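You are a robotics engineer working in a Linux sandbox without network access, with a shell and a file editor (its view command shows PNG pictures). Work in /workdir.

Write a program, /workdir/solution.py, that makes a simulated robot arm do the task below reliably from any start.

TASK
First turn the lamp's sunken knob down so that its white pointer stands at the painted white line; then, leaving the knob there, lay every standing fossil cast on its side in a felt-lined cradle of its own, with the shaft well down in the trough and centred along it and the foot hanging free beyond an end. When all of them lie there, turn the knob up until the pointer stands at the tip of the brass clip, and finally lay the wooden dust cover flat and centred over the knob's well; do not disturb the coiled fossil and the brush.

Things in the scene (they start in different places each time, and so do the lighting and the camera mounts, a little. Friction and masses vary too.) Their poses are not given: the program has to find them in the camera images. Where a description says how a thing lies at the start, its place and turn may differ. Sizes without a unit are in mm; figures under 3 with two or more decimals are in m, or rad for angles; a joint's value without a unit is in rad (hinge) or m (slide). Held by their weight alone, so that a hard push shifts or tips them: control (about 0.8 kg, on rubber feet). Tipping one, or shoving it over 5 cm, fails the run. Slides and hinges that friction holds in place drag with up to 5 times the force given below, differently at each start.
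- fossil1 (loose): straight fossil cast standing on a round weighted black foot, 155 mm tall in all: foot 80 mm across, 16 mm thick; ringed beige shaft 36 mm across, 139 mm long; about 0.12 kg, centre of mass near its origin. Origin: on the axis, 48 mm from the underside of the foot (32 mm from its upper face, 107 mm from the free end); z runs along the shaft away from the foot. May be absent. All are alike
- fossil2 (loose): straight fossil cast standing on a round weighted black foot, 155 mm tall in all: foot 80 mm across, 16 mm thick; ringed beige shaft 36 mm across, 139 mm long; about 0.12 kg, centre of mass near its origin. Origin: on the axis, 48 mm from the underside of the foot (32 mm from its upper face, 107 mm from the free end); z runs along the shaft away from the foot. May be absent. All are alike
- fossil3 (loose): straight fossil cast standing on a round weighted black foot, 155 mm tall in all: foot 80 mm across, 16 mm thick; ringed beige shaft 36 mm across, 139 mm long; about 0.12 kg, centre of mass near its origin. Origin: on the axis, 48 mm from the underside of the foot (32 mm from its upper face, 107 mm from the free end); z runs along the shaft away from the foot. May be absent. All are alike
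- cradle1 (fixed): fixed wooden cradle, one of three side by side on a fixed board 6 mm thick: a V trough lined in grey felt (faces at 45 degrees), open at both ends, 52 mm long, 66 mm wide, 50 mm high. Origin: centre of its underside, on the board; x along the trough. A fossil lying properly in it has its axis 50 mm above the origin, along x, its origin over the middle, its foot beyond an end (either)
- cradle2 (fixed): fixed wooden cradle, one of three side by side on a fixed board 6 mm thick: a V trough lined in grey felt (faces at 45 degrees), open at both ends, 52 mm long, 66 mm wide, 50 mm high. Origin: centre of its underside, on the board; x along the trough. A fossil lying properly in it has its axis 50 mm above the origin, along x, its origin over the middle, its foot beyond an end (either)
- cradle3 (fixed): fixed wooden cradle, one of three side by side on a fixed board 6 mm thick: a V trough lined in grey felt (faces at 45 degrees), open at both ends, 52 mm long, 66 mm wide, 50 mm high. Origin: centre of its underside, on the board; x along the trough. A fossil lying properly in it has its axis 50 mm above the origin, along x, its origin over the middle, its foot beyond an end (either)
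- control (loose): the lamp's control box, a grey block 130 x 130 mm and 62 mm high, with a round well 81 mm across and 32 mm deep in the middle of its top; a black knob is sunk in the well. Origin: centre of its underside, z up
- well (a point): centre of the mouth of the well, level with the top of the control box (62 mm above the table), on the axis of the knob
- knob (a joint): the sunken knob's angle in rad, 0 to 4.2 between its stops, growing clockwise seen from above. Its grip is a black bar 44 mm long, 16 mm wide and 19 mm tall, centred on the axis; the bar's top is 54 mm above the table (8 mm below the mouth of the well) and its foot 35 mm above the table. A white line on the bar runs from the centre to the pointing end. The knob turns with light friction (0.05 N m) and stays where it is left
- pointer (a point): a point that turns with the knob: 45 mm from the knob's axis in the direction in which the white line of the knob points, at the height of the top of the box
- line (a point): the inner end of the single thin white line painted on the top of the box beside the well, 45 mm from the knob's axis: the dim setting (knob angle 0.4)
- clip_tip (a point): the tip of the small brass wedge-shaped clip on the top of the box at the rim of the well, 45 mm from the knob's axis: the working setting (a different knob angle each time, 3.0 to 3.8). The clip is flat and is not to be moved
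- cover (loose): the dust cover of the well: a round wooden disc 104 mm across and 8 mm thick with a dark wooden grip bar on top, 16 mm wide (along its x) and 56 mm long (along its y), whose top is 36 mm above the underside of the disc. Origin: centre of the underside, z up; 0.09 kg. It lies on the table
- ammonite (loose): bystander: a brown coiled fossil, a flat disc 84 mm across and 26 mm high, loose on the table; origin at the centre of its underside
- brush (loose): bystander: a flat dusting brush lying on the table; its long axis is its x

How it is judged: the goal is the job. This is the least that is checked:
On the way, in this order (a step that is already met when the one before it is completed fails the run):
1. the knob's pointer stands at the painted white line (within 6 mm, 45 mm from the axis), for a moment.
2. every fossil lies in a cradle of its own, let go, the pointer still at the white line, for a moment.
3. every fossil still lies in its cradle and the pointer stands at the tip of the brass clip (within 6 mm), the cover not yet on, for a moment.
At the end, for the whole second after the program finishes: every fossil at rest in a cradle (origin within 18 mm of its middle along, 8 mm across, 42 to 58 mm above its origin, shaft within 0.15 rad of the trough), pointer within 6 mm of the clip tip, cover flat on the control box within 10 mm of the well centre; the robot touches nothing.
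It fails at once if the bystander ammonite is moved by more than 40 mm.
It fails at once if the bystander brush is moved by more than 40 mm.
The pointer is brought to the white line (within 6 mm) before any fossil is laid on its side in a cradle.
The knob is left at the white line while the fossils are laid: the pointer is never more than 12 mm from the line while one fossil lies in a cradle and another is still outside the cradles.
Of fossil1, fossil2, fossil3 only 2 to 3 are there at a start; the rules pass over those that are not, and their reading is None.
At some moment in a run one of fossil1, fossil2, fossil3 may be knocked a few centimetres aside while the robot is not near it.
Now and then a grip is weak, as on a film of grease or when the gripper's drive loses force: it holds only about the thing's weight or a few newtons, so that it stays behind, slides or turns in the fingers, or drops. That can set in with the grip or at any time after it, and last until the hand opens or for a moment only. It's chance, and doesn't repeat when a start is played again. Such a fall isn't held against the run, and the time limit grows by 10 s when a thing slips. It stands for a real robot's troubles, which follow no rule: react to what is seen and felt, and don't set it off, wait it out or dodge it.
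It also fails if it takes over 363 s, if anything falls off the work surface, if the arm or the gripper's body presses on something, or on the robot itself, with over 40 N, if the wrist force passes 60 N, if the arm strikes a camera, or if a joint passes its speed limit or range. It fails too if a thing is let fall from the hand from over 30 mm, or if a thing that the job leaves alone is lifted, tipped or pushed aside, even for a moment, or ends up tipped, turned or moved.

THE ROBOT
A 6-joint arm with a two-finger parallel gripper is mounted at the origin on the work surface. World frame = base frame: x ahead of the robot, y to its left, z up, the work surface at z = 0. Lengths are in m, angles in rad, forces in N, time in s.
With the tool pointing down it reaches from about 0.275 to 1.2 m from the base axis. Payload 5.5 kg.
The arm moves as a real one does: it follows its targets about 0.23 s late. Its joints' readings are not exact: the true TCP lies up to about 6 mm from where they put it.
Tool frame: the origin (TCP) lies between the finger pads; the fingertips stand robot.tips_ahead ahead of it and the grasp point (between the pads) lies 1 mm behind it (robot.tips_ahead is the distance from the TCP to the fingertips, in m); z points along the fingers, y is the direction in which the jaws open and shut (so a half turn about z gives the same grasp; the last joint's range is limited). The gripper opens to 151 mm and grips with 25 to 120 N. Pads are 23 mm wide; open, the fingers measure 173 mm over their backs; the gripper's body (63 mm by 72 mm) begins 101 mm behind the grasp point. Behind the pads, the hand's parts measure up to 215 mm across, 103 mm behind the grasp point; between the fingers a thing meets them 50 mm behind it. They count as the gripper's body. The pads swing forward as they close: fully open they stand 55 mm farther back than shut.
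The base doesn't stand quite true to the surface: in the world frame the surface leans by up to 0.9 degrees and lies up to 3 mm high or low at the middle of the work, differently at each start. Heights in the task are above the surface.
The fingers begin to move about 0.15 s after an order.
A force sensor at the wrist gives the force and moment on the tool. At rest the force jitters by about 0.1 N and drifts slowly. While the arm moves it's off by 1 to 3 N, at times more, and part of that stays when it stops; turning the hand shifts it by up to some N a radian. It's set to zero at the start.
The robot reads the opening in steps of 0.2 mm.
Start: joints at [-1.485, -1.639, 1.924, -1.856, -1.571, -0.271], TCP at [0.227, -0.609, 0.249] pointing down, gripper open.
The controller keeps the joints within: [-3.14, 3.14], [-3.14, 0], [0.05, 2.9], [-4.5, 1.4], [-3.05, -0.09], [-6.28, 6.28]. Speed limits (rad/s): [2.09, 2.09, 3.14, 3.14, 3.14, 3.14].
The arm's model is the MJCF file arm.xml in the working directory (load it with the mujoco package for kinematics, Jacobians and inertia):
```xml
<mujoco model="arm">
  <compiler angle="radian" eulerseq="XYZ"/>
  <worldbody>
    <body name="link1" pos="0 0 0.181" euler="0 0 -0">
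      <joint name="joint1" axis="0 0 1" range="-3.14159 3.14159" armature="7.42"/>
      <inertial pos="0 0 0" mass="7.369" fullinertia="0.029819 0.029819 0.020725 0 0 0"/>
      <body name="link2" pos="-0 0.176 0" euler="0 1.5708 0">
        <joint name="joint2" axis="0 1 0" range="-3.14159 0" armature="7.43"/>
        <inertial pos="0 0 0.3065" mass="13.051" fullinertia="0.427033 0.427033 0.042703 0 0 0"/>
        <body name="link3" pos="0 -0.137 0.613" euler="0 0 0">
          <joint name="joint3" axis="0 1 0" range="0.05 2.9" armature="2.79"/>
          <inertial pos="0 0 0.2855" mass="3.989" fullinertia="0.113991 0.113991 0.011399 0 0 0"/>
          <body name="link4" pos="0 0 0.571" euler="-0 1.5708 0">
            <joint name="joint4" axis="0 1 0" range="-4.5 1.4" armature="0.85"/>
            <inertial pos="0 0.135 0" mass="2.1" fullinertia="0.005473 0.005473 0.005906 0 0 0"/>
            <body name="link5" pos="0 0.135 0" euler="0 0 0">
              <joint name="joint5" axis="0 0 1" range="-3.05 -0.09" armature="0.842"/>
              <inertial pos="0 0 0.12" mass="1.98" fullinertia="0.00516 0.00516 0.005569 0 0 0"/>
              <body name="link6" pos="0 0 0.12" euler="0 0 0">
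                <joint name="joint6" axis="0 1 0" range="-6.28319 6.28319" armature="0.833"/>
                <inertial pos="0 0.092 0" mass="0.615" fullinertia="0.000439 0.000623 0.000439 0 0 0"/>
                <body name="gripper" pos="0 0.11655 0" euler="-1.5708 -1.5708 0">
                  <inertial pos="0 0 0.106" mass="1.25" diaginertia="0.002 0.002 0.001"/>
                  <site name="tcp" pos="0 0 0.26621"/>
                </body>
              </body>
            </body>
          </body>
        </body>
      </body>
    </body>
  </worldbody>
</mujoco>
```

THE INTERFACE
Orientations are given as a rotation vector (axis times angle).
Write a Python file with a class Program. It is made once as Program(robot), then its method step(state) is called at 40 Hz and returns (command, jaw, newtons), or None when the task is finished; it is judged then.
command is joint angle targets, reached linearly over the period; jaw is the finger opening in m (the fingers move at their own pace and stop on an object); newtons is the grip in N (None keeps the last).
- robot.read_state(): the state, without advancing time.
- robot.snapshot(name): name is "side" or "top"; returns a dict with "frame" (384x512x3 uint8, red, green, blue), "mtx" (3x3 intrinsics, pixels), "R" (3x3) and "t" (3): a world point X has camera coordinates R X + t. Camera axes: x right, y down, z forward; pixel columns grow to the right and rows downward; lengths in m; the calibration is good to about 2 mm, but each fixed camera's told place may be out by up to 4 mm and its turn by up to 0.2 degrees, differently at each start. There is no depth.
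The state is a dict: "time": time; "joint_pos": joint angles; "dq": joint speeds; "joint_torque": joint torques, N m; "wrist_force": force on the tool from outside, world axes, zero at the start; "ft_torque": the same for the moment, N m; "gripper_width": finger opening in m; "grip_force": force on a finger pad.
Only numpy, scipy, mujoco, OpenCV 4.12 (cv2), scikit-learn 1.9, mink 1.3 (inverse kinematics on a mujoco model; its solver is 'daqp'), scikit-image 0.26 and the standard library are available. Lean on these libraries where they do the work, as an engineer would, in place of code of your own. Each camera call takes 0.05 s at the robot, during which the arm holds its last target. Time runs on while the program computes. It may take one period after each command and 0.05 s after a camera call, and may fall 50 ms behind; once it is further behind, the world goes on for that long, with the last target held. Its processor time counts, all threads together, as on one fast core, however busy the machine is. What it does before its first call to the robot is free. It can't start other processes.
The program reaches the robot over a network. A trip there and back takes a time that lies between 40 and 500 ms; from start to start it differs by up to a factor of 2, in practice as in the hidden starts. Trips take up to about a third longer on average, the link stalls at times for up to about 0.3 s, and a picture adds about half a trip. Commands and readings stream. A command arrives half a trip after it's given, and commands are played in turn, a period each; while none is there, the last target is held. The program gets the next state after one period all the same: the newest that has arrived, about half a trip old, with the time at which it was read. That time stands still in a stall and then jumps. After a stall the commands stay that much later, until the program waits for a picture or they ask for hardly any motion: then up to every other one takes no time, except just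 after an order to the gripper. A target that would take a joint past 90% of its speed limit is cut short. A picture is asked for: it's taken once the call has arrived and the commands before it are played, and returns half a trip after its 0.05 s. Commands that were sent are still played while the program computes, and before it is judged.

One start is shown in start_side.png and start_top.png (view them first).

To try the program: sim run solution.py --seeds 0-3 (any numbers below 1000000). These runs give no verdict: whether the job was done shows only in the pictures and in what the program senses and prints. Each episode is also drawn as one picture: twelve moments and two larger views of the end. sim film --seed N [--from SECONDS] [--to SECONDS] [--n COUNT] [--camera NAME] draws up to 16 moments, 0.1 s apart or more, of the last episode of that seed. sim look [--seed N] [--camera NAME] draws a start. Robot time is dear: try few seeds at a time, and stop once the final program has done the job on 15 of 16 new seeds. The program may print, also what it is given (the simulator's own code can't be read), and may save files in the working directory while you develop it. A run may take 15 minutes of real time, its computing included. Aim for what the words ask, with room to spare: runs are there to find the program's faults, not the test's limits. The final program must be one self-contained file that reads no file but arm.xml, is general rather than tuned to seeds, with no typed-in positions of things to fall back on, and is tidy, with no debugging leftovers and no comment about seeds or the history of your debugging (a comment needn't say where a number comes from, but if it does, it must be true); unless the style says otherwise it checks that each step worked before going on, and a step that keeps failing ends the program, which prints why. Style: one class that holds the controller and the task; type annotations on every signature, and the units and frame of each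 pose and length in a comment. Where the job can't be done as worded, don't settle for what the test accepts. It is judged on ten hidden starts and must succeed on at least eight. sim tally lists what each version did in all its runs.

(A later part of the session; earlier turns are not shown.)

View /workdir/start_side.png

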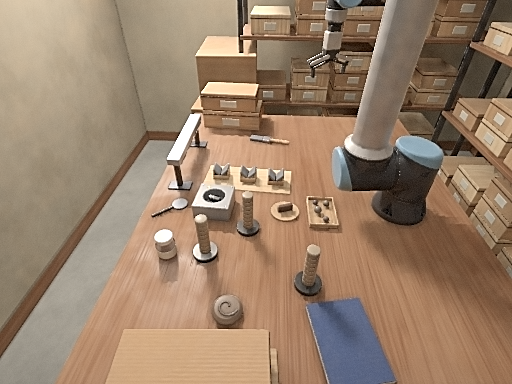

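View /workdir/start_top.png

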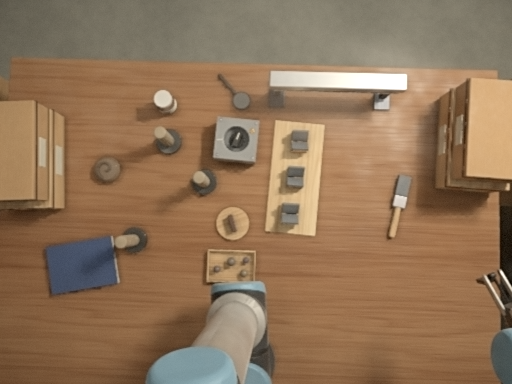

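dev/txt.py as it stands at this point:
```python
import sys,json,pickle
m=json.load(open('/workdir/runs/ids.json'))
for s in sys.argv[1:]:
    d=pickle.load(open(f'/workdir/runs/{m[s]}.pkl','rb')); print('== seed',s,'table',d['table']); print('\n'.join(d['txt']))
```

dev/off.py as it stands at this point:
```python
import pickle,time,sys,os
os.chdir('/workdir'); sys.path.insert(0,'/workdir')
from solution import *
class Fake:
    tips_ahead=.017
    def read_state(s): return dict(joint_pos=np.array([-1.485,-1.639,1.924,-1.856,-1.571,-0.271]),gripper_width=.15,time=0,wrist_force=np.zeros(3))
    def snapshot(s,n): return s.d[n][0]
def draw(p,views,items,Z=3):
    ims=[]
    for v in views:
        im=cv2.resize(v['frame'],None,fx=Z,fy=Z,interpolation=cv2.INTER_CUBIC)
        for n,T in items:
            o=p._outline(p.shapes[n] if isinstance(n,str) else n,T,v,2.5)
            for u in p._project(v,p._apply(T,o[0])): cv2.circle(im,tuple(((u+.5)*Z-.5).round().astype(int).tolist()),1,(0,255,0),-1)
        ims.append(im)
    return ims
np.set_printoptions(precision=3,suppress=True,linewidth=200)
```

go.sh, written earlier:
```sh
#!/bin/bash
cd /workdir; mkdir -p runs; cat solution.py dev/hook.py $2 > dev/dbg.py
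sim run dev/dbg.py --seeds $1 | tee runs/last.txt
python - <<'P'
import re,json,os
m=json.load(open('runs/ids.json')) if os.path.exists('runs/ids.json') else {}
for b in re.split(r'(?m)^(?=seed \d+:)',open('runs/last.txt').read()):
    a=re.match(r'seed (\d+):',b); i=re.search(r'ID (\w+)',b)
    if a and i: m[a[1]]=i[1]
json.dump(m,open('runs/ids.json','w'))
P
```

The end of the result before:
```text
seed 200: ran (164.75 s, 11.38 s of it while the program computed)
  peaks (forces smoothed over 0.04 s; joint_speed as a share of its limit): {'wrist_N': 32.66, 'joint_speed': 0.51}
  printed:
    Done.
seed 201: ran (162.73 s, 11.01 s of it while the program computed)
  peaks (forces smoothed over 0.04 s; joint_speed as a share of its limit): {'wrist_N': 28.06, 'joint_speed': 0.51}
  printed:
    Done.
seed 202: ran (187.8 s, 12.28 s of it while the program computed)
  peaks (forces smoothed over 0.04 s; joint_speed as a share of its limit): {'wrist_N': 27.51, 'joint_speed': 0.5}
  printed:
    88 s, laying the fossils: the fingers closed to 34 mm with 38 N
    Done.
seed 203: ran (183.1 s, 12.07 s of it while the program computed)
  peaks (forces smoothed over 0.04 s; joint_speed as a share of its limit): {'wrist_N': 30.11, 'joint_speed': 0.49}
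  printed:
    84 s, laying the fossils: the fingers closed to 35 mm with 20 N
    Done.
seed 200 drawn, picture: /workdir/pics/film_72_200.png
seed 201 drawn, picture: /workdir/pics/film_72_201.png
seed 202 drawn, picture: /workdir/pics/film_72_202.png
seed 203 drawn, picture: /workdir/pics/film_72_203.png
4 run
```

```bash
cd /workdir && cat dev/lg.py; python dev/lg.py 102 26 34 0.4; python dev/lg.py 102 119 128 0.4
```

```bash
cd /workdir && python - <<'P'
import cv2,numpy as np
ims=[cv2.imread(f'pics/film_72_{s}.png')[675:,:600] for s in range(200,204)]
ims=[cv2.resize(i[90:370,100:520],None,fx=1.6,fy=1.6,interpolation=cv2.INTER_CUBIC) for i in ims]
cv2.imwrite('pics/t.png',np.vstack([np.hstack(ims[:2]),np.hstack(ims[2:])]))
P
```

View /workdir/pics/t.png

```text
from off import *
import json
m=json.load(open('runs/ids.json')); p=Program(Fake()); log=pickle.load(open(f'runs/{m[sys.argv[1]]}.pkl','rb'))['log']
a,b=map(float,sys.argv[2:4])
for r in log[(log[:,0]>a)&(log[:,0]<b)][::int(sys.argv[4])]: print('%.1f'%r[0],r[7:10].round(1),r[10:13].round(2),(r[13]*1e3).round(1),r[14].round(0),(p._tcp(r[1:7])[:3,3]*1e3).round(1))
Traceback (most recent call last):
  File "/workdir/dev/lg.py", line 5, in <module>
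    for r in log[(log[:,0]>a)&(log[:,0]<b)][::int(sys.argv[4])]: print('%.1f'%r[0],r[7:10].round(1),r[10:13].round(2),(r[13]*1e3).round(1),r[14].round(0),(p._tcp(r[1:7])[:3,3]*1e3).round(1))
                                              ~~~^^^^^^^^^^^^^
ValueError: invalid literal for int() with base 10: '0.4'
Traceback (most recent call last):
  File "/workdir/dev/lg.py", line 5, in <module>
    for r in log[(log[:,0]>a)&(log[:,0]<b)][::int(sys.argv[4])]: print('%.1f'%r[0],r[7:10].round(1),r[10:13].round(2),(r[13]*1e3).round(1),r[14].round(0),(p._tcp(r[1:7])[:3,3]*1e3).round(1))
                                              ~~~^^^^^^^^^^^^^
ValueError: invalid literal for int() with base 10: '0.4'
```

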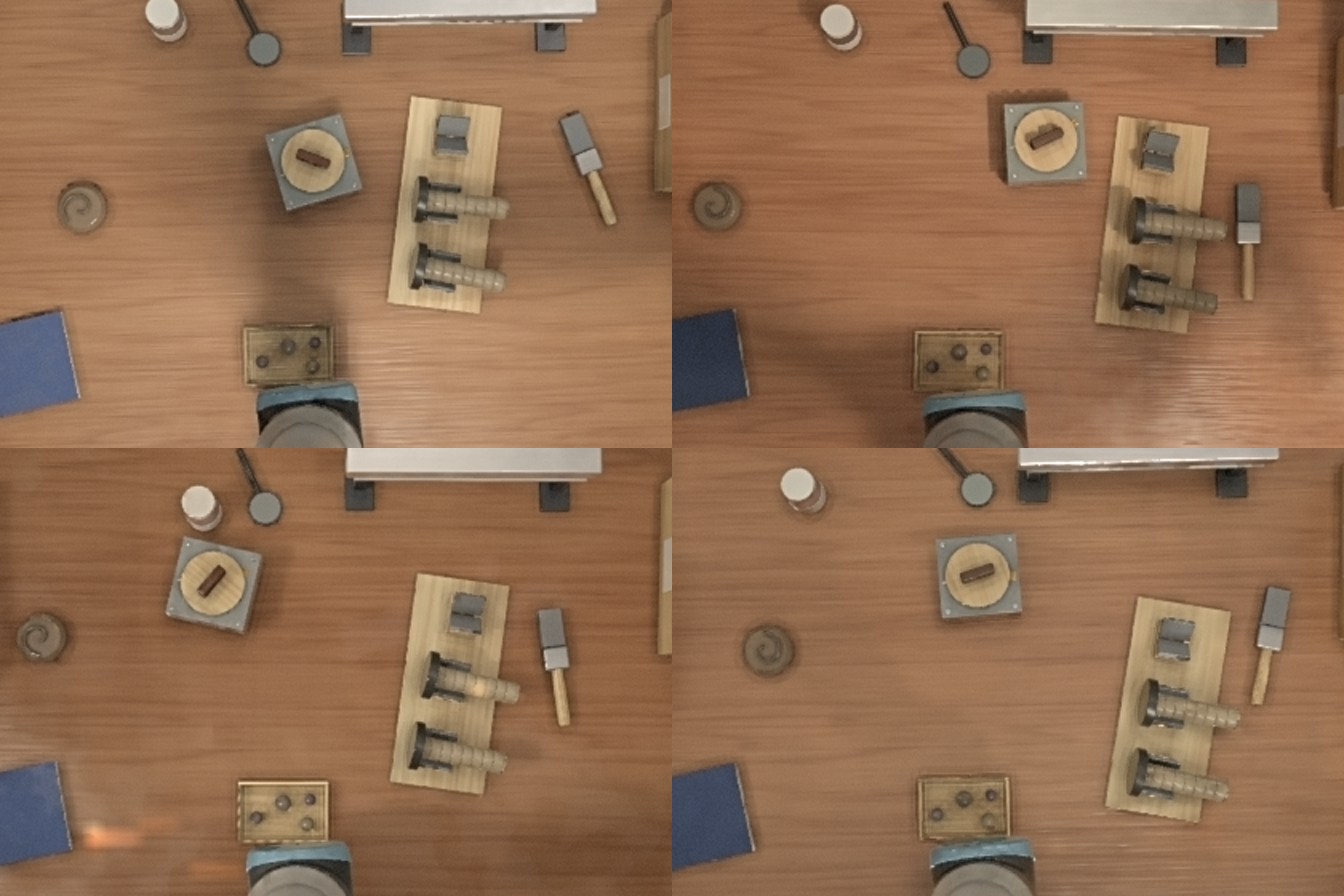

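```bash
cd /workdir && python dev/lg.py 102 26 34 14; echo; python dev/lg.py 102 119 128 14
```

```text
26.0 [ 0.2 -0.6 -0.1] [-0.01  0.01 -0.  ] 34.0 0.0 [646.2  25.6  55. ]
26.4 [ 0.5 -0.5 -0.1] [-0.01  0.02 -0.  ] 34.0 0.0 [646.1  25.6  51.6]
26.7 [ 0.3 -0.6 -0. ] [-0.01  0.02  0.  ] 34.0 0.0 [646.2  25.6  51. ]
27.1 [ 0.2 -0.6  0. ] [-0.01  0.02 -0.  ] 23.0 0.0 [646.2  25.6  51. ]
27.4 [-7.6  3.2 16.5] [1.56 3.13 0.11] 13.7 37.0 [646.2  25.9  51.2]
27.8 [-8.6  3.2 16.2] [1.55 3.57 0.09] 12.3 55.0 [646.2  25.8  51.5]
28.1 [-8.7  3.3 16.1] [ 1.56  3.56 -0.01] 12.3 55.0 [646.2  25.9  51.4]
28.5 [-9.2  4.4 17.6] [ 2.12  3.81 -0.16] 12.3 55.0 [646.2  25.9  51.4]
28.8 [-11.7   7.9  20.1] [ 3.47  4.76 -0.17] 12.3 56.0 [646.1  26.2  51.4]
29.2 [-9.3  7.9 19.1] [ 3.63  4.03 -0.17] 12.3 55.0 [646.1  26.3  51.4]
29.5 [-10.4   7.6  19.1] [ 3.43  4.34 -0.16] 12.3 56.0 [646.1  26.3  51.4]
29.9 [-11.6   6.3  20.3] [ 2.76  5.07 -0.18] 12.3 56.0 [646.   26.1  51.4]
30.2 [-13.3   3.7  20.9] [ 1.84  5.6  -0.19] 12.3 56.0 [645.9  25.9  51.4]
30.6 [-14.2   2.2  21.3] [ 1.09  5.75 -0.18] 12.3 56.0 [645.9  25.7  51.4]
30.9 [-13.7   1.1  21.1] [ 0.75  5.76 -0.19] 12.3 56.0 [645.9  25.7  51.4]
31.2 [-13.8   1.1  21.1] [ 0.72  5.78 -0.19] 12.3 56.0 [645.9  25.6  51.4]
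31.6 [-13.7   0.9  21. ] [ 0.72  5.77 -0.2 ] 12.3 56.0 [645.9  25.6  51.4]
32.0 [-13.8   0.9  21. ] [ 0.72  5.78 -0.19] 12.3 56.0 [645.9  25.6  51.4]
32.3 [-13.8   1.1  21.1] [ 0.71  5.76 -0.2 ] 12.3 56.0 [645.9  25.6  51.4]
32.7 [-13.8   0.9  21.2] [ 0.73  5.78 -0.18] 12.3 56.0 [645.8  25.6  51.4]
33.0 [-13.6   1.1  20.9] [0.68 5.72 0.08] 12.3 56.0 [645.8  25.6  51.4]
33.3 [-13.1   1.   20.6] [0.72 5.56 0.08] 12.3 56.0 [645.9  25.6  51.4]
33.7 [-13.2   1.1  20.4] [0.74 5.55 0.08] 12.3 56.0 [645.9  25.6  51.4]

119.0 [ 0.7 -0.2 -0.2] [-0.02  0.03 -0.  ] 34.0 0.0 [647.1  23.5  51. ]
119.4 [ 0.8 -0.3 -0.2] [-0.01  0.03 -0.  ] 34.0 0.0 [647.1  23.4  50.5]
119.7 [ 0.9 -0.3 -0.1] [-0.01  0.01 -0.01] 22.3 0.0 [647.2  23.5  50.5]
120.1 [-9.5 -0.1 16.4] [ 0.02  4.09 -0.14] 12.3 55.0 [647.1  23.3  50.9]
120.4 [-9.5 -0.2 16.3] [ 0.01  4.03 -0.13] 12.3 55.0 [647.1  23.3  50.9]
120.8 [-9.3 -0.1 16.3] [-0.04  4.04  0.12] 12.3 55.0 [647.1  23.3  50.9]
121.1 [-9.2 -0.3 15.8] [-0.03  3.98  0.12] 12.3 55.0 [647.1  23.3  50.9]
121.4 [-9.3 -0.6 15.6] [-0.01  3.86  0.11] 12.3 55.0 [647.2  23.3  50.9]
121.8 [-8.2 -0.5 15. ] [-0.01  3.7   0.11] 12.3 55.0 [647.2  23.4  50.9]
122.2 [-7.6 -0.6 14.6] [-0.03  3.51  0.12] 12.3 55.0 [647.2  23.3  50.9]
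122.5 [-7.3 -0.8 14.8] [-0.07  3.32  0.12] 12.3 55.0 [647.2  23.3  50.9]
122.8 [-6.6 -0.9 14. ] [-0.17  3.1   0.12] 12.3 55.0 [647.3  23.3  50.9]
123.2 [-6.6 -1.6 12.8] [-0.32  2.89  0.12] 12.3 55.0 [647.3  23.2  51. ]
123.6 [-6.3 -2.2 13.1] [-0.52  2.76  0.12] 12.3 55.0 [647.3  23.2  51. ]
123.9 [-6.  -3.3 12.6] [-0.74  2.7   0.12] 12.3 55.0 [647.3  23.1  51. ]
124.3 [-6.5 -3.4 12.5] [-0.89  2.72  0.12] 12.3 55.0 [647.4  23.1  51. ]
124.6 [-6.6 -3.7 12.8] [-0.98  2.76  0.12] 12.3 55.0 [647.4  23.   51. ]
125.0 [-6.6 -3.5 12.4] [-1.    2.76  0.12] 12.3 55.0 [647.3  23.1  51. ]
125.3 [-6.6 -3.5 12.5] [-1.    2.76  0.12] 12.3 55.0 [647.4  23.   51. ]
125.7 [-6.7 -3.5 12.4] [-1.    2.78  0.13] 12.3 55.0 [647.3  23.1  51. ]
126.0 [-6.6 -3.5 12.5] [-1.    2.77  0.12] 12.3 55.0 [647.3  23.1  51. ]
126.4 [-6.7 -3.5 12.5] [-1.    2.77  0.11] 12.3 55.0 [647.3  23.1  51. ]
126.6 [-6.6 -3.5 12.5] [-1.    2.77  0.12] 12.3 55.0 [647.3  23.   51. ]
127.1 [-6.7 -3.3 12.4] [-0.91  2.71 -0.14] 12.3 55.0 [647.3  23.   51. ]
127.4 [-6.6 -3.2 12.3] [-0.9   2.7  -0.14] 12.3 55.0 [647.4  23.1  51. ]
127.8 [-6.5 -3.2 12.3] [-0.89  2.7  -0.15] 12.3 55.0 [647.4  23.1  51. ]
```

```bash
cd /workdir && sim run solution.py --seeds 204-209
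```

```text
seed 204: ran (215.26 s, 13.84 s of it while the program computed)
  peaks (forces smoothed over 0.04 s; joint_speed as a share of its limit): {'wrist_N': 25.03, 'joint_speed': 0.48}
  printed:
    120 s, laying the fossils: the fingers closed to 35 mm with 11 N
    Stopped: a fossil has left its cradle
seed 205: ran (194.03 s, 12.92 s of it while the program computed)
  peaks (forces smoothed over 0.04 s; joint_speed as a share of its limit): {'wrist_N': 27.7, 'joint_speed': 0.48}
  printed:
    Done.
seed 206: ran (191.89 s, 12.78 s of it while the program computed)
  peaks (forces smoothed over 0.04 s; joint_speed as a share of its limit): {'wrist_N': 26.71, 'joint_speed': 0.51}
  printed:
    Done.
seed 207: ran (199.2 s, 12.72 s of it while the program computed)
  peaks (forces smoothed over 0.04 s; joint_speed as a share of its limit): {'wrist_N': 21.29, 'joint_speed': 0.51}
  printed:
    Done.
seed 208: ran (186.76 s, 12.72 s of it while the program computed)
  peaks (forces smoothed over 0.04 s; joint_speed as a share of its limit): {'wrist_N': 27.96, 'joint_speed': 0.5}
  printed:
    Done.
seed 209: ran (205.57 s, 13.29 s of it while the program computed)
  peaks (forces smoothed over 0.04 s; joint_speed as a share of its limit): {'wrist_N': 30.61, 'joint_speed': 0.51}
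  printed:
    172 s, laying the cover: the thing slipped out of the fingers
    Done.
seed 204 drawn, picture: /workdir/pics/film_78_204.png
seed 205 drawn, picture: /workdir/pics/film_78_205.png
seed 206 drawn, picture: /workdir/pics/film_78_206.png
seed 207 drawn, picture: /workdir/pics/film_78_207.png
seed 208 drawn, picture: /workdir/pics/film_78_208.png
seed 209 drawn, picture: /workdir/pics/film_78_209.png
6 run
```

View /workdir/pics/film_78_204.png

View /workdir/pics/film_78_209.png

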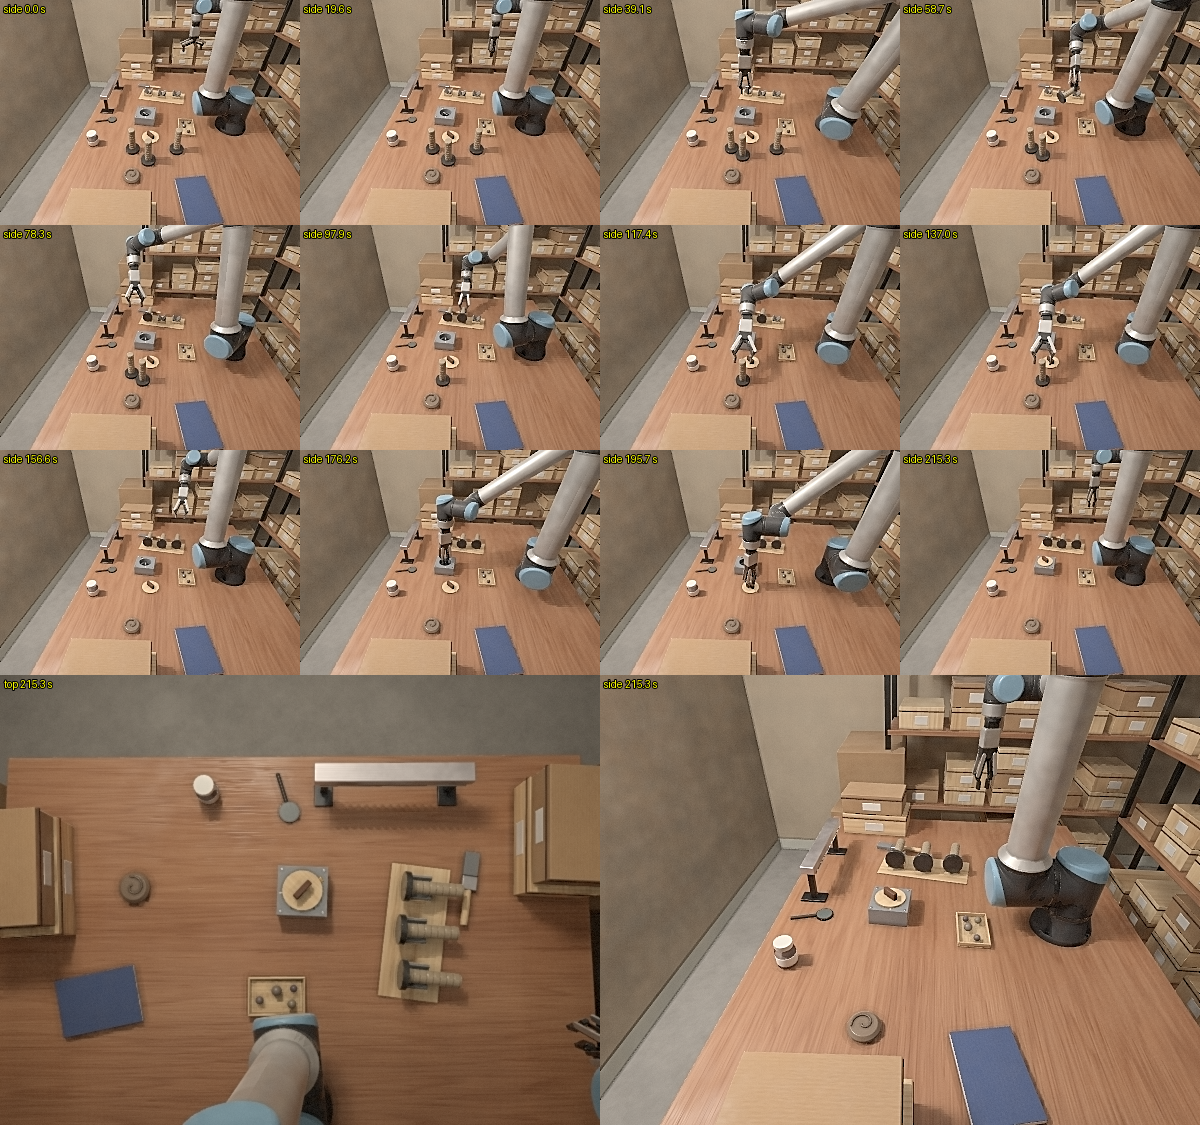

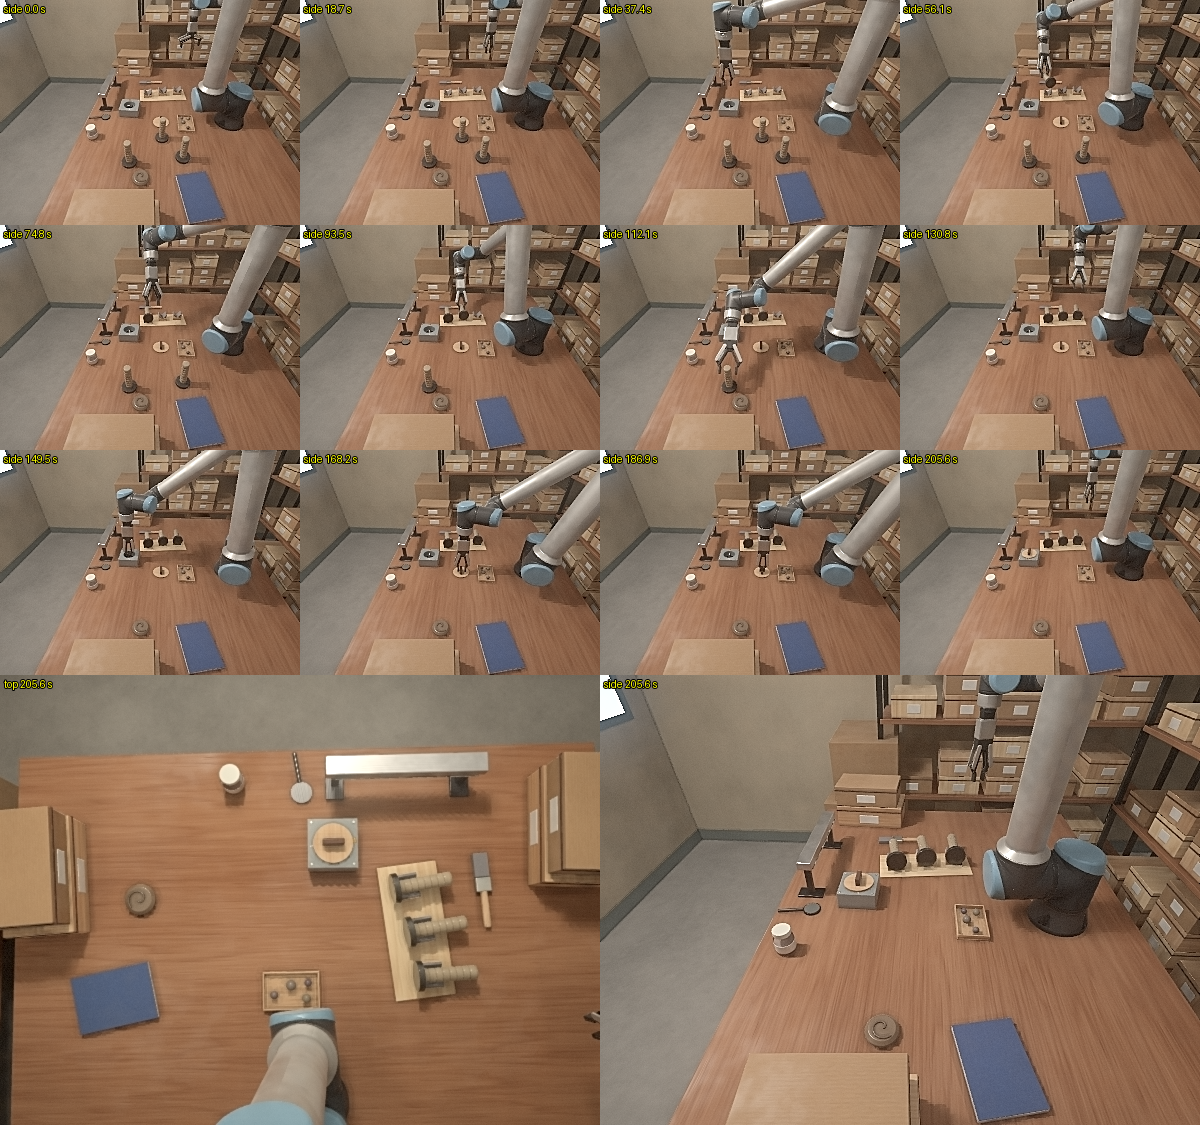

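```bash
cd /workdir && dev/go.sh 204 ; python dev/txt.py 204 | grep -E "seed|look|touch|IN |_cradled|_hunt|in_hand|closed"
```

```text
seed 204: ran (235.15 s, 14.6 s of it while the program computed)
  peaks (forces smoothed over 0.04 s; joint_speed as a share of its limit): {'wrist_N': 27.89, 'joint_speed': 0.48}
  printed:
    ID 1ed8c4
    42 s, turning the knob down: the pointer is 0.07 rad off the line
    141 s, laying the fossils: the fossil does not lie properly in its cradle
    153 s, laying the fossils: the fingers closed to 36 mm with 3 N
    Done.
seed 204 drawn, picture: /workdir/pics/film_79_204.png
1 run
== seed 204 table [-0.00050687  0.00631245  0.00101272]
0.0 look 0 _go_home
6.6 look 1 _calibrate
8.3 look 2 _calibrate
10.0 look 3 _calibrate
15.3 look 4 _go_home
27.7 closed 12.0 mm 55 N dF [-9.1  0.9 16.8]
42.3 look 5 _go_home
42.3 look 6 _go_home
42.3   fit _cradled_fossils [ 0.558 -0.348  0.061] d [-12.9 -20.    6.2] dz [-0.122  0.03  -0.082] sc 0.28
47.8 look 7 _track_fossils
54.9 closed 32.7 mm 80 N dF [-0.6 -1.7 11.1]
60.8 look 8 _fossil_in_hand
60.8   fit _fossil_in_hand [ 0.569 -0.33   0.197] d [-1.8 -1.5 -5.7] dz [0.    0.    0.002] sc 0.51
60.8   fit _fossil_in_hand [ 0.569 -0.328  0.197] d [-1.7  1.  -3.9] dz [ 0.     0.    -0.001] sc 0.51
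67.8 touch after 4.0 mm, peak 2.3 end 2.3
75.2 look 9 _go_home
75.2   fit _cradled_fossils [ 0.572 -0.329  0.055] d [ 1.6 -0.9 -0.1] dz [ 0.117 -0.01  -0.039] sc 0.50
75.2 fossil [ 0.572 -0.329  0.055] [-0.037 -0.999 -0.039] IN [ 3.4 -1.7 49.9] [-0.992 -0.117 -0.039]
79.9 look 10 _track_fossils
87.1 closed 32.7 mm 81 N dF [-0.9 -1.   7.8]
93.8 look 11 _fossil_in_hand
93.8   fit _fossil_in_hand [ 0.454 -0.316  0.197] d [-2.4 -4.1 -5.4] dz [0.    0.001 0.048] sc 0.49
93.8   fit _fossil_in_hand [ 0.453 -0.316  0.197] d [-2.3  3.5  0.4] dz [-0.    -0.004 -0.052] sc 0.48
100.8 touch after 2.7 mm, peak 2.2 end 2.2
108.6 look 12 _go_home
108.6   fit _cradled_fossils [ 0.46  -0.316  0.053] d [ 3.5 -4.2 -2.1] dz [ 0.005 -0.    -0.002] sc 0.58
108.6   fit _cradled_fossils [ 0.572 -0.329  0.054] d [ 1.2 -1.4 -1.1] dz [ 0.118 -0.01  -0.042] sc 0.50
108.6 fossil [ 0.46  -0.316  0.053] [-0.05  -0.999 -0.002] IN [ 0.  -3.7 47.9] [-1.    -0.005 -0.002]
108.6 fossil [ 0.572 -0.329  0.054] [-0.035 -0.999 -0.042] IN [ 2.8 -1.4 48.9] [-0.992 -0.119 -0.042]
113.4 look 13 _track_fossils
120.5 closed 32.5 mm 81 N dF [-1.3 -1.   8.1]
127.6 look 14 _fossil_in_hand
127.6   fit _fossil_in_hand [ 0.336 -0.312  0.198] d [-2.1  0.8 -4.6] dz [ 0.     0.    -0.021] sc 0.49
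127.6   fit _fossil_in_hand [ 0.336 -0.312  0.197] d [-1.9  2.   1.7] dz [ 0.     0.    -0.022] sc 0.49
133.6 touch after 0.6 mm, peak 3.1 end 3.1
141.3 look 15 _go_home
141.3   fit _cradled_fossils [ 0.459 -0.316  0.053] d [ 3.  -4.4 -2.3] dz [ 0.007 -0.    -0.011] sc 0.59
141.3   fit _cradled_fossils [ 0.569 -0.347  0.043] d [ -1.6 -19.4 -11.8] dz [ 0.096 -0.01  -0.027] sc 0.48
141.3   fit _cradled_fossils [ 0.341 -0.317  0.054] d [ 3.1 -3.9 -1.1] dz [ 0.013 -0.001 -0.02 ] sc 0.56
141.3 fossil [ 0.459 -0.316  0.053] [-0.048 -0.999 -0.011] IN [-0.2 -3.2 47.7] [-1.    -0.007 -0.011]
141.3 fossil [ 0.341 -0.317  0.054] [-0.093 -0.995 -0.02 ] IN [ 0.4 -3.5 48.9] [-1.    -0.013 -0.02 ]
141.3 fossil [ 0.569 -0.347  0.043] [-0.058 -0.998 -0.027] IN [-15.4  -1.4  38.2] [-0.995 -0.096 -0.027]
141.3 look 16 _go_home
141.3   fit _cradled_fossils [ 0.459 -0.316  0.053] d [ 2.9 -4.4 -2.4] dz [ 0.003 -0.    -0.005] sc 0.59
141.3   fit _cradled_fossils [ 0.569 -0.348  0.043] d [ -1.5 -19.7 -11.9] dz [ 0.081 -0.009 -0.023] sc 0.48
141.3   fit _cradled_fossils [ 0.341 -0.318  0.053] d [ 2.9 -4.3 -2.3] dz [ 0.013 -0.001 -0.03 ] sc 0.56
141.3 fossil [ 0.459 -0.316  0.053] [-0.053 -0.999 -0.005] IN [-0.2 -3.1 47.6] [-1.    -0.003 -0.005]
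141.3 fossil [ 0.341 -0.318  0.053] [-0.093 -0.995 -0.03 ] IN [-0.  -3.3 47.7] [-0.999 -0.013 -0.03 ]
141.3 fossil [ 0.569 -0.348  0.043] [-0.073 -0.997 -0.023] IN [-15.7  -1.5  38.1] [-0.996 -0.081 -0.023]
159.6 look 17 _go_home
159.6   fit _cradled_fossils [ 0.459 -0.316  0.053] d [ 2.6 -4.3 -2. ] dz [ 0.009 -0.    -0.   ] sc 0.59
159.6   fit _cradled_fossils [ 0.572 -0.329  0.052] d [ 1.8 -1.2 -2.5] dz [ 0.118 -0.011 -0.026] sc 0.51
159.6   fit _cradled_fossils [ 0.341 -0.318  0.052] d [ 3.  -4.5 -2.5] dz [ 0.016 -0.001 -0.026] sc 0.56
159.6 fossil [ 0.459 -0.316  0.053] [-0.046 -0.999 -0.   ] IN [-0.1 -2.9 48. ] [-1.    -0.009 -0.   ]
159.6 fossil [ 0.341 -0.318  0.052] [-0.09  -0.996 -0.026] IN [-0.2 -3.4 47.5] [-1.    -0.016 -0.026]
159.6 fossil [ 0.572 -0.329  0.052] [-0.036 -0.999 -0.026] IN [ 3.1 -2.  47.5] [-0.993 -0.118 -0.026]
169.6 closed 12.3 mm 54 N dF [-10.7   0.9  18.5]
181.5 look 18 _go_home
190.5 closed 12.2 mm 54 N dF [-11.1   0.2  19.4]
206.2 look 19 _go_home
216.8 closed 13.7 mm 40 N dF [-0.9 -0.   6.5]
221.1 look 20 _lay_cover
225.3 touch after 2.4 mm, peak 2.2 end 2.2
231.8 look 21 _go_home
231.8   fit _cradled_fossils [ 0.459 -0.316  0.054] d [ 2.9 -3.8 -1.2] dz [ 0.006 -0.    -0.012] sc 0.59
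231.8   fit _cradled_fossils [ 0.572 -0.329  0.052] d [ 1.5 -1.2 -2.6] dz [ 0.118 -0.011 -0.024] sc 0.50
231.8   fit _cradled_fossils [ 0.342 -0.318  0.054] d [ 3.3 -4.4 -1.1] dz [ 0.016 -0.001 -0.014] sc 0.56
```

```bash
cd /workdir && cat > dev/t26.py <<'P'
from off import *
import json
m=json.load(open('runs/ids.json')); s=sys.argv[1]
p=Program(Fake()); i=m[s]; d=pickle.load(open(f'runs/{i}.pkl','rb'))
p.cradles=d['cradles']; p.control=d['control']; p.stands=d['stands']; p.table=d['table']
ld=lambda k:[p._prepare(v) for v in pickle.load(open(f'runs/{i}_{k}.pkl','rb'))]
rows=[]
for k,what in((4,'c'),(int(sys.argv[2]),'n'),(int(sys.argv[2]),'f')):
    p.views=ld(k); it=[('cradle',c) for c in p.cradles] if what=='c' else [] if what=='n' else [('fossil',f) for f in p._cradled_fossils()]
    Z=5; ims=draw(p,p.views,it,Z); cs=[]
    for v,im in zip(p.views,ims):
        u=(p._project(v,np.mean([c[:3,3] for c in p.cradles],0)+.04*UP)*Z).astype(int)
        cs.append(im[u[1]-330:u[1]+330,u[0]-220:u[0]+280] if not cs else im[u[1]-130:u[1]+130,u[0]-250:u[0]+250])
    rows.append(np.vstack(cs))
cv2.imwrite('pics/t.png',np.hstack(rows)[...,::-1]); print([round(p._yaw(c),3) for c in p.cradles])
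P
OMP_NUM_THREADS=1 python dev/t26.py 204 15
```

View /workdir/pics/t.png

```text
[1.516, 1.416, 1.465]
```

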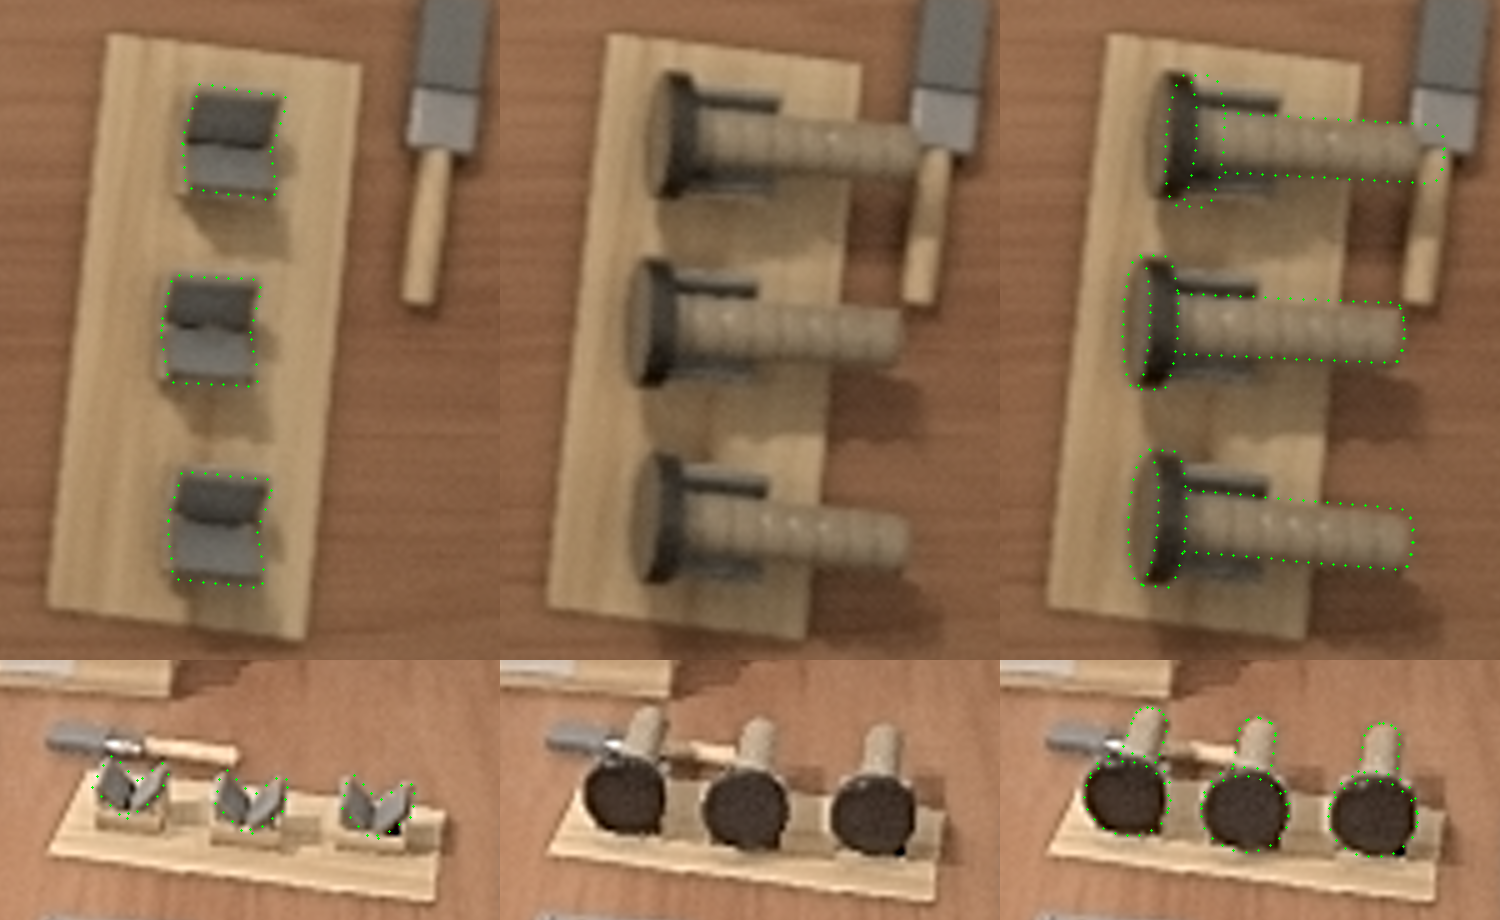

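```bash
cd /workdir && python dev/txt.py 204 | grep dial; cat > dev/t27.py <<'P'
from off import *
import json,multiprocessing as mp
m=json.load(open('runs/ids.json'))
def one(s):
    p=Program(Fake()); i=m[s]; d=pickle.load(open(f'runs/{i}.pkl','rb')); o=[]
    p.cradles=d['cradles']; p.control=d['control']; p.stands=d['stands']; p.table=d['table']
    L=[t.split()[2] for t in d['txt'] if 'look' in t and '_go_home' in t][1:]
    ld=lambda k:[p._prepare(v) for v in pickle.load(open(f'runs/{i}_{k}.pkl','rb'))]
    p.views=V0=ld(L[0]); c=np.mean([c[:3,3] for c in p.cradles],0); y=np.mean([p._yaw(c) for c in p.cradles])
    B,_=p._fit(p.shapes['board'],p._pose(c-BOARD_TOP*UP,(0,0,y)),p.views,(.02,.02,.004,0,0,.2)); b=p._yaw(B)
    p.views=ld(L[-1])
    for f in p._cradled_fossils():
        c=min(p.cradles,key=lambda c:np.linalg.norm((c-f)[:2,3]))
        g=p._pose(c[:3,3],(0,0,b))
        two=p._fit(p.shapes['cradle'],g,V0,(.007,.007,.003,0,0,.2))[0]
        o.append((int(s),np.arctan2(-f[1,2],-f[0,2])-b,p._yaw(c)-b,p._yaw(two)-b))
    return o
R=np.array(sum(mp.Pool(4).map(one,list(m)),[])); print(R); print(R[:,1:].std(0),R[:,1:].mean(0)); print(np.corrcoef(R[:,1:].T))
for k in (0,.3,.5,.7,1): print(k,[(np.std(R[:,1]-k*R[:,j]).round(3),np.abs(R[:,1]-k*R[:,j]).max().round(3)) for j in(2,3)])
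P
OMP_NUM_THREADS=1 python dev/t27.py
```

```text
15.3 dial {'pointer': 5.778, 'clip': 5.227, 'line': 1.658} [559.8 -14.7  -0.9] -0.034
42.3 dial {'pointer': 1.721, 'clip': 5.245, 'line': 1.649} [562.5 -18.9  -2. ] -0.033
42.3 dial {'pointer': 1.717, 'clip': 5.245, 'line': 1.649} [562.4 -18.8  -2. ] -0.03
159.6 dial {'pointer': 1.727, 'clip': 5.245, 'line': 1.649} [562.7 -19.3  -2.6] -0.027
181.5 dial {'pointer': 1.708, 'clip': 5.245, 'line': 1.667} [565.1 -18.2  -1.7] -0.033
181.5 dial {'pointer': 1.717, 'clip': 5.245, 'line': 1.667} [564.8 -17.6  -1.2] -0.019
206.2 dial {'pointer': 5.23, 'clip': 5.245, 'line': 1.649} [568.4 -19.8  -2.2] -0.024
[[  0.     -0.093  -0.09   -0.106]
 [  0.     -0.004   0.045   0.023]
 [  0.      0.01    0.019   0.046]
 [  2.     -0.036  -0.024  -0.029]
 [  2.     -0.032  -0.032  -0.022]
 [  2.     -0.015  -0.018  -0.005]
 [  3.      0.081   0.023   0.014]
 [  3.     -0.024  -0.053  -0.101]
 [  4.     -0.023   0.014  -0.01 ]
 [  4.     -0.025  -0.082  -0.009]
 [  5.      0.073   0.038   0.047]
 [  5.      0.041   0.045   0.052]
 [  7.      0.057   0.004   0.004]
 [  8.      0.008   0.055   0.049]
 [  9.      0.055   0.079   0.086]
 [ 10.      0.015   0.045   0.059]
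 [ 11.     -0.037  -0.012  -0.033]
 [100.      0.034   0.063   0.098]
 [100.      0.012   0.052   0.045]
 [101.      0.038   0.056   0.057]
 [101.      0.026  -0.019  -0.016]
 [102.      0.043   0.046   0.091]
 [102.      0.061   0.075   0.105]
 [103.     -0.022  -0.065  -0.053]
 [103.     -0.032  -0.022   0.033]
 [104.      0.035   0.058   0.007]
 [104.     -0.026  -0.054  -0.079]
 [104.      0.045  -0.049   0.022]
 [105.     -0.002  -0.032  -0.03 ]
 [105.      0.036   0.009   0.019]
 [204.      0.079   0.074   0.097]
 [204.      0.039   0.023  -0.005]
 [204.      0.093  -0.026   0.064]]
[0.042 0.048 0.054] [0.015 0.007 0.016]
[[1.    0.625 0.723]
 [0.625 1.    0.811]
 [0.723 0.811 1.   ]]
0 [(np.float64(0.042), np.float64(0.093)), (np.float64(0.042), np.float64(0.093))]
0.3 [(np.float64(0.035), np.float64(0.1)), (np.float64(0.033), np.float64(0.077))]
0.5 [(np.float64(0.033), np.float64(0.106)), (np.float64(0.029), np.float64(0.074))]
0.7 [(np.float64(0.034), np.float64(0.111)), (np.float64(0.03), np.float64(0.072))]
1 [(np.float64(0.039), np.float64(0.118)), (np.float64(0.038), np.float64(0.077))]
```

```bash
cd /workdir && cat > dev/t28.py <<'P'
from off import *
import json
m=json.load(open('runs/ids.json')); out=[]
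for a in sys.argv[1:]:
    s,k=a.split(':'); p=Program(Fake()); i=m[s]; d=pickle.load(open(f'runs/{i}.pkl','rb')); p.control=d['control']
    p.views=[p._prepare(v) for v in pickle.load(open(f'runs/{i}_{k}.pkl','rb'))]; h=p._read_dial(); top=p.views[0]
    c=p._fit(p.shapes['control'],p.control,[top],(.003,.003,0,0,0,0))[0][:3,3]
    g=np.linspace(-.065,.065,520); X,Y=np.meshgrid(g,g); Z=np.where(np.hypot(X,Y)<.03,.054,.062)
    R=p._pose(turn=(0,0,h['line']))[:3,:3]; P=np.dstack([X,-Y,Z])@R.T+c
    im=cv2.remap(top['frame'],p._project(top,P),None,cv2.INTER_CUBIC); im[260,::8]=(255,0,0); out.append(im); print(a,h,h['pointer']-h['line'])
cv2.imwrite('pics/t.png',np.hstack(out)[...,::-1])
P
OMP_NUM_THREADS=1 python dev/t28.py 204:5 204:18 104:5
```

View /workdir/pics/t.png

```text
204:5 {'pointer': 1.7203171752828303, 'clip': 5.24471440224296, 'line': 1.6493361431346414} 0.07098103214818896
204:18 {'pointer': 1.7038348377634567, 'clip': 5.24471440224296, 'line': 1.6667894356545847} 0.03704540210887197
104:5 {'pointer': 1.6042156924774036, 'clip': 5.201081170943102, 'line': 1.562069680534925} 0.04214601194247858
```

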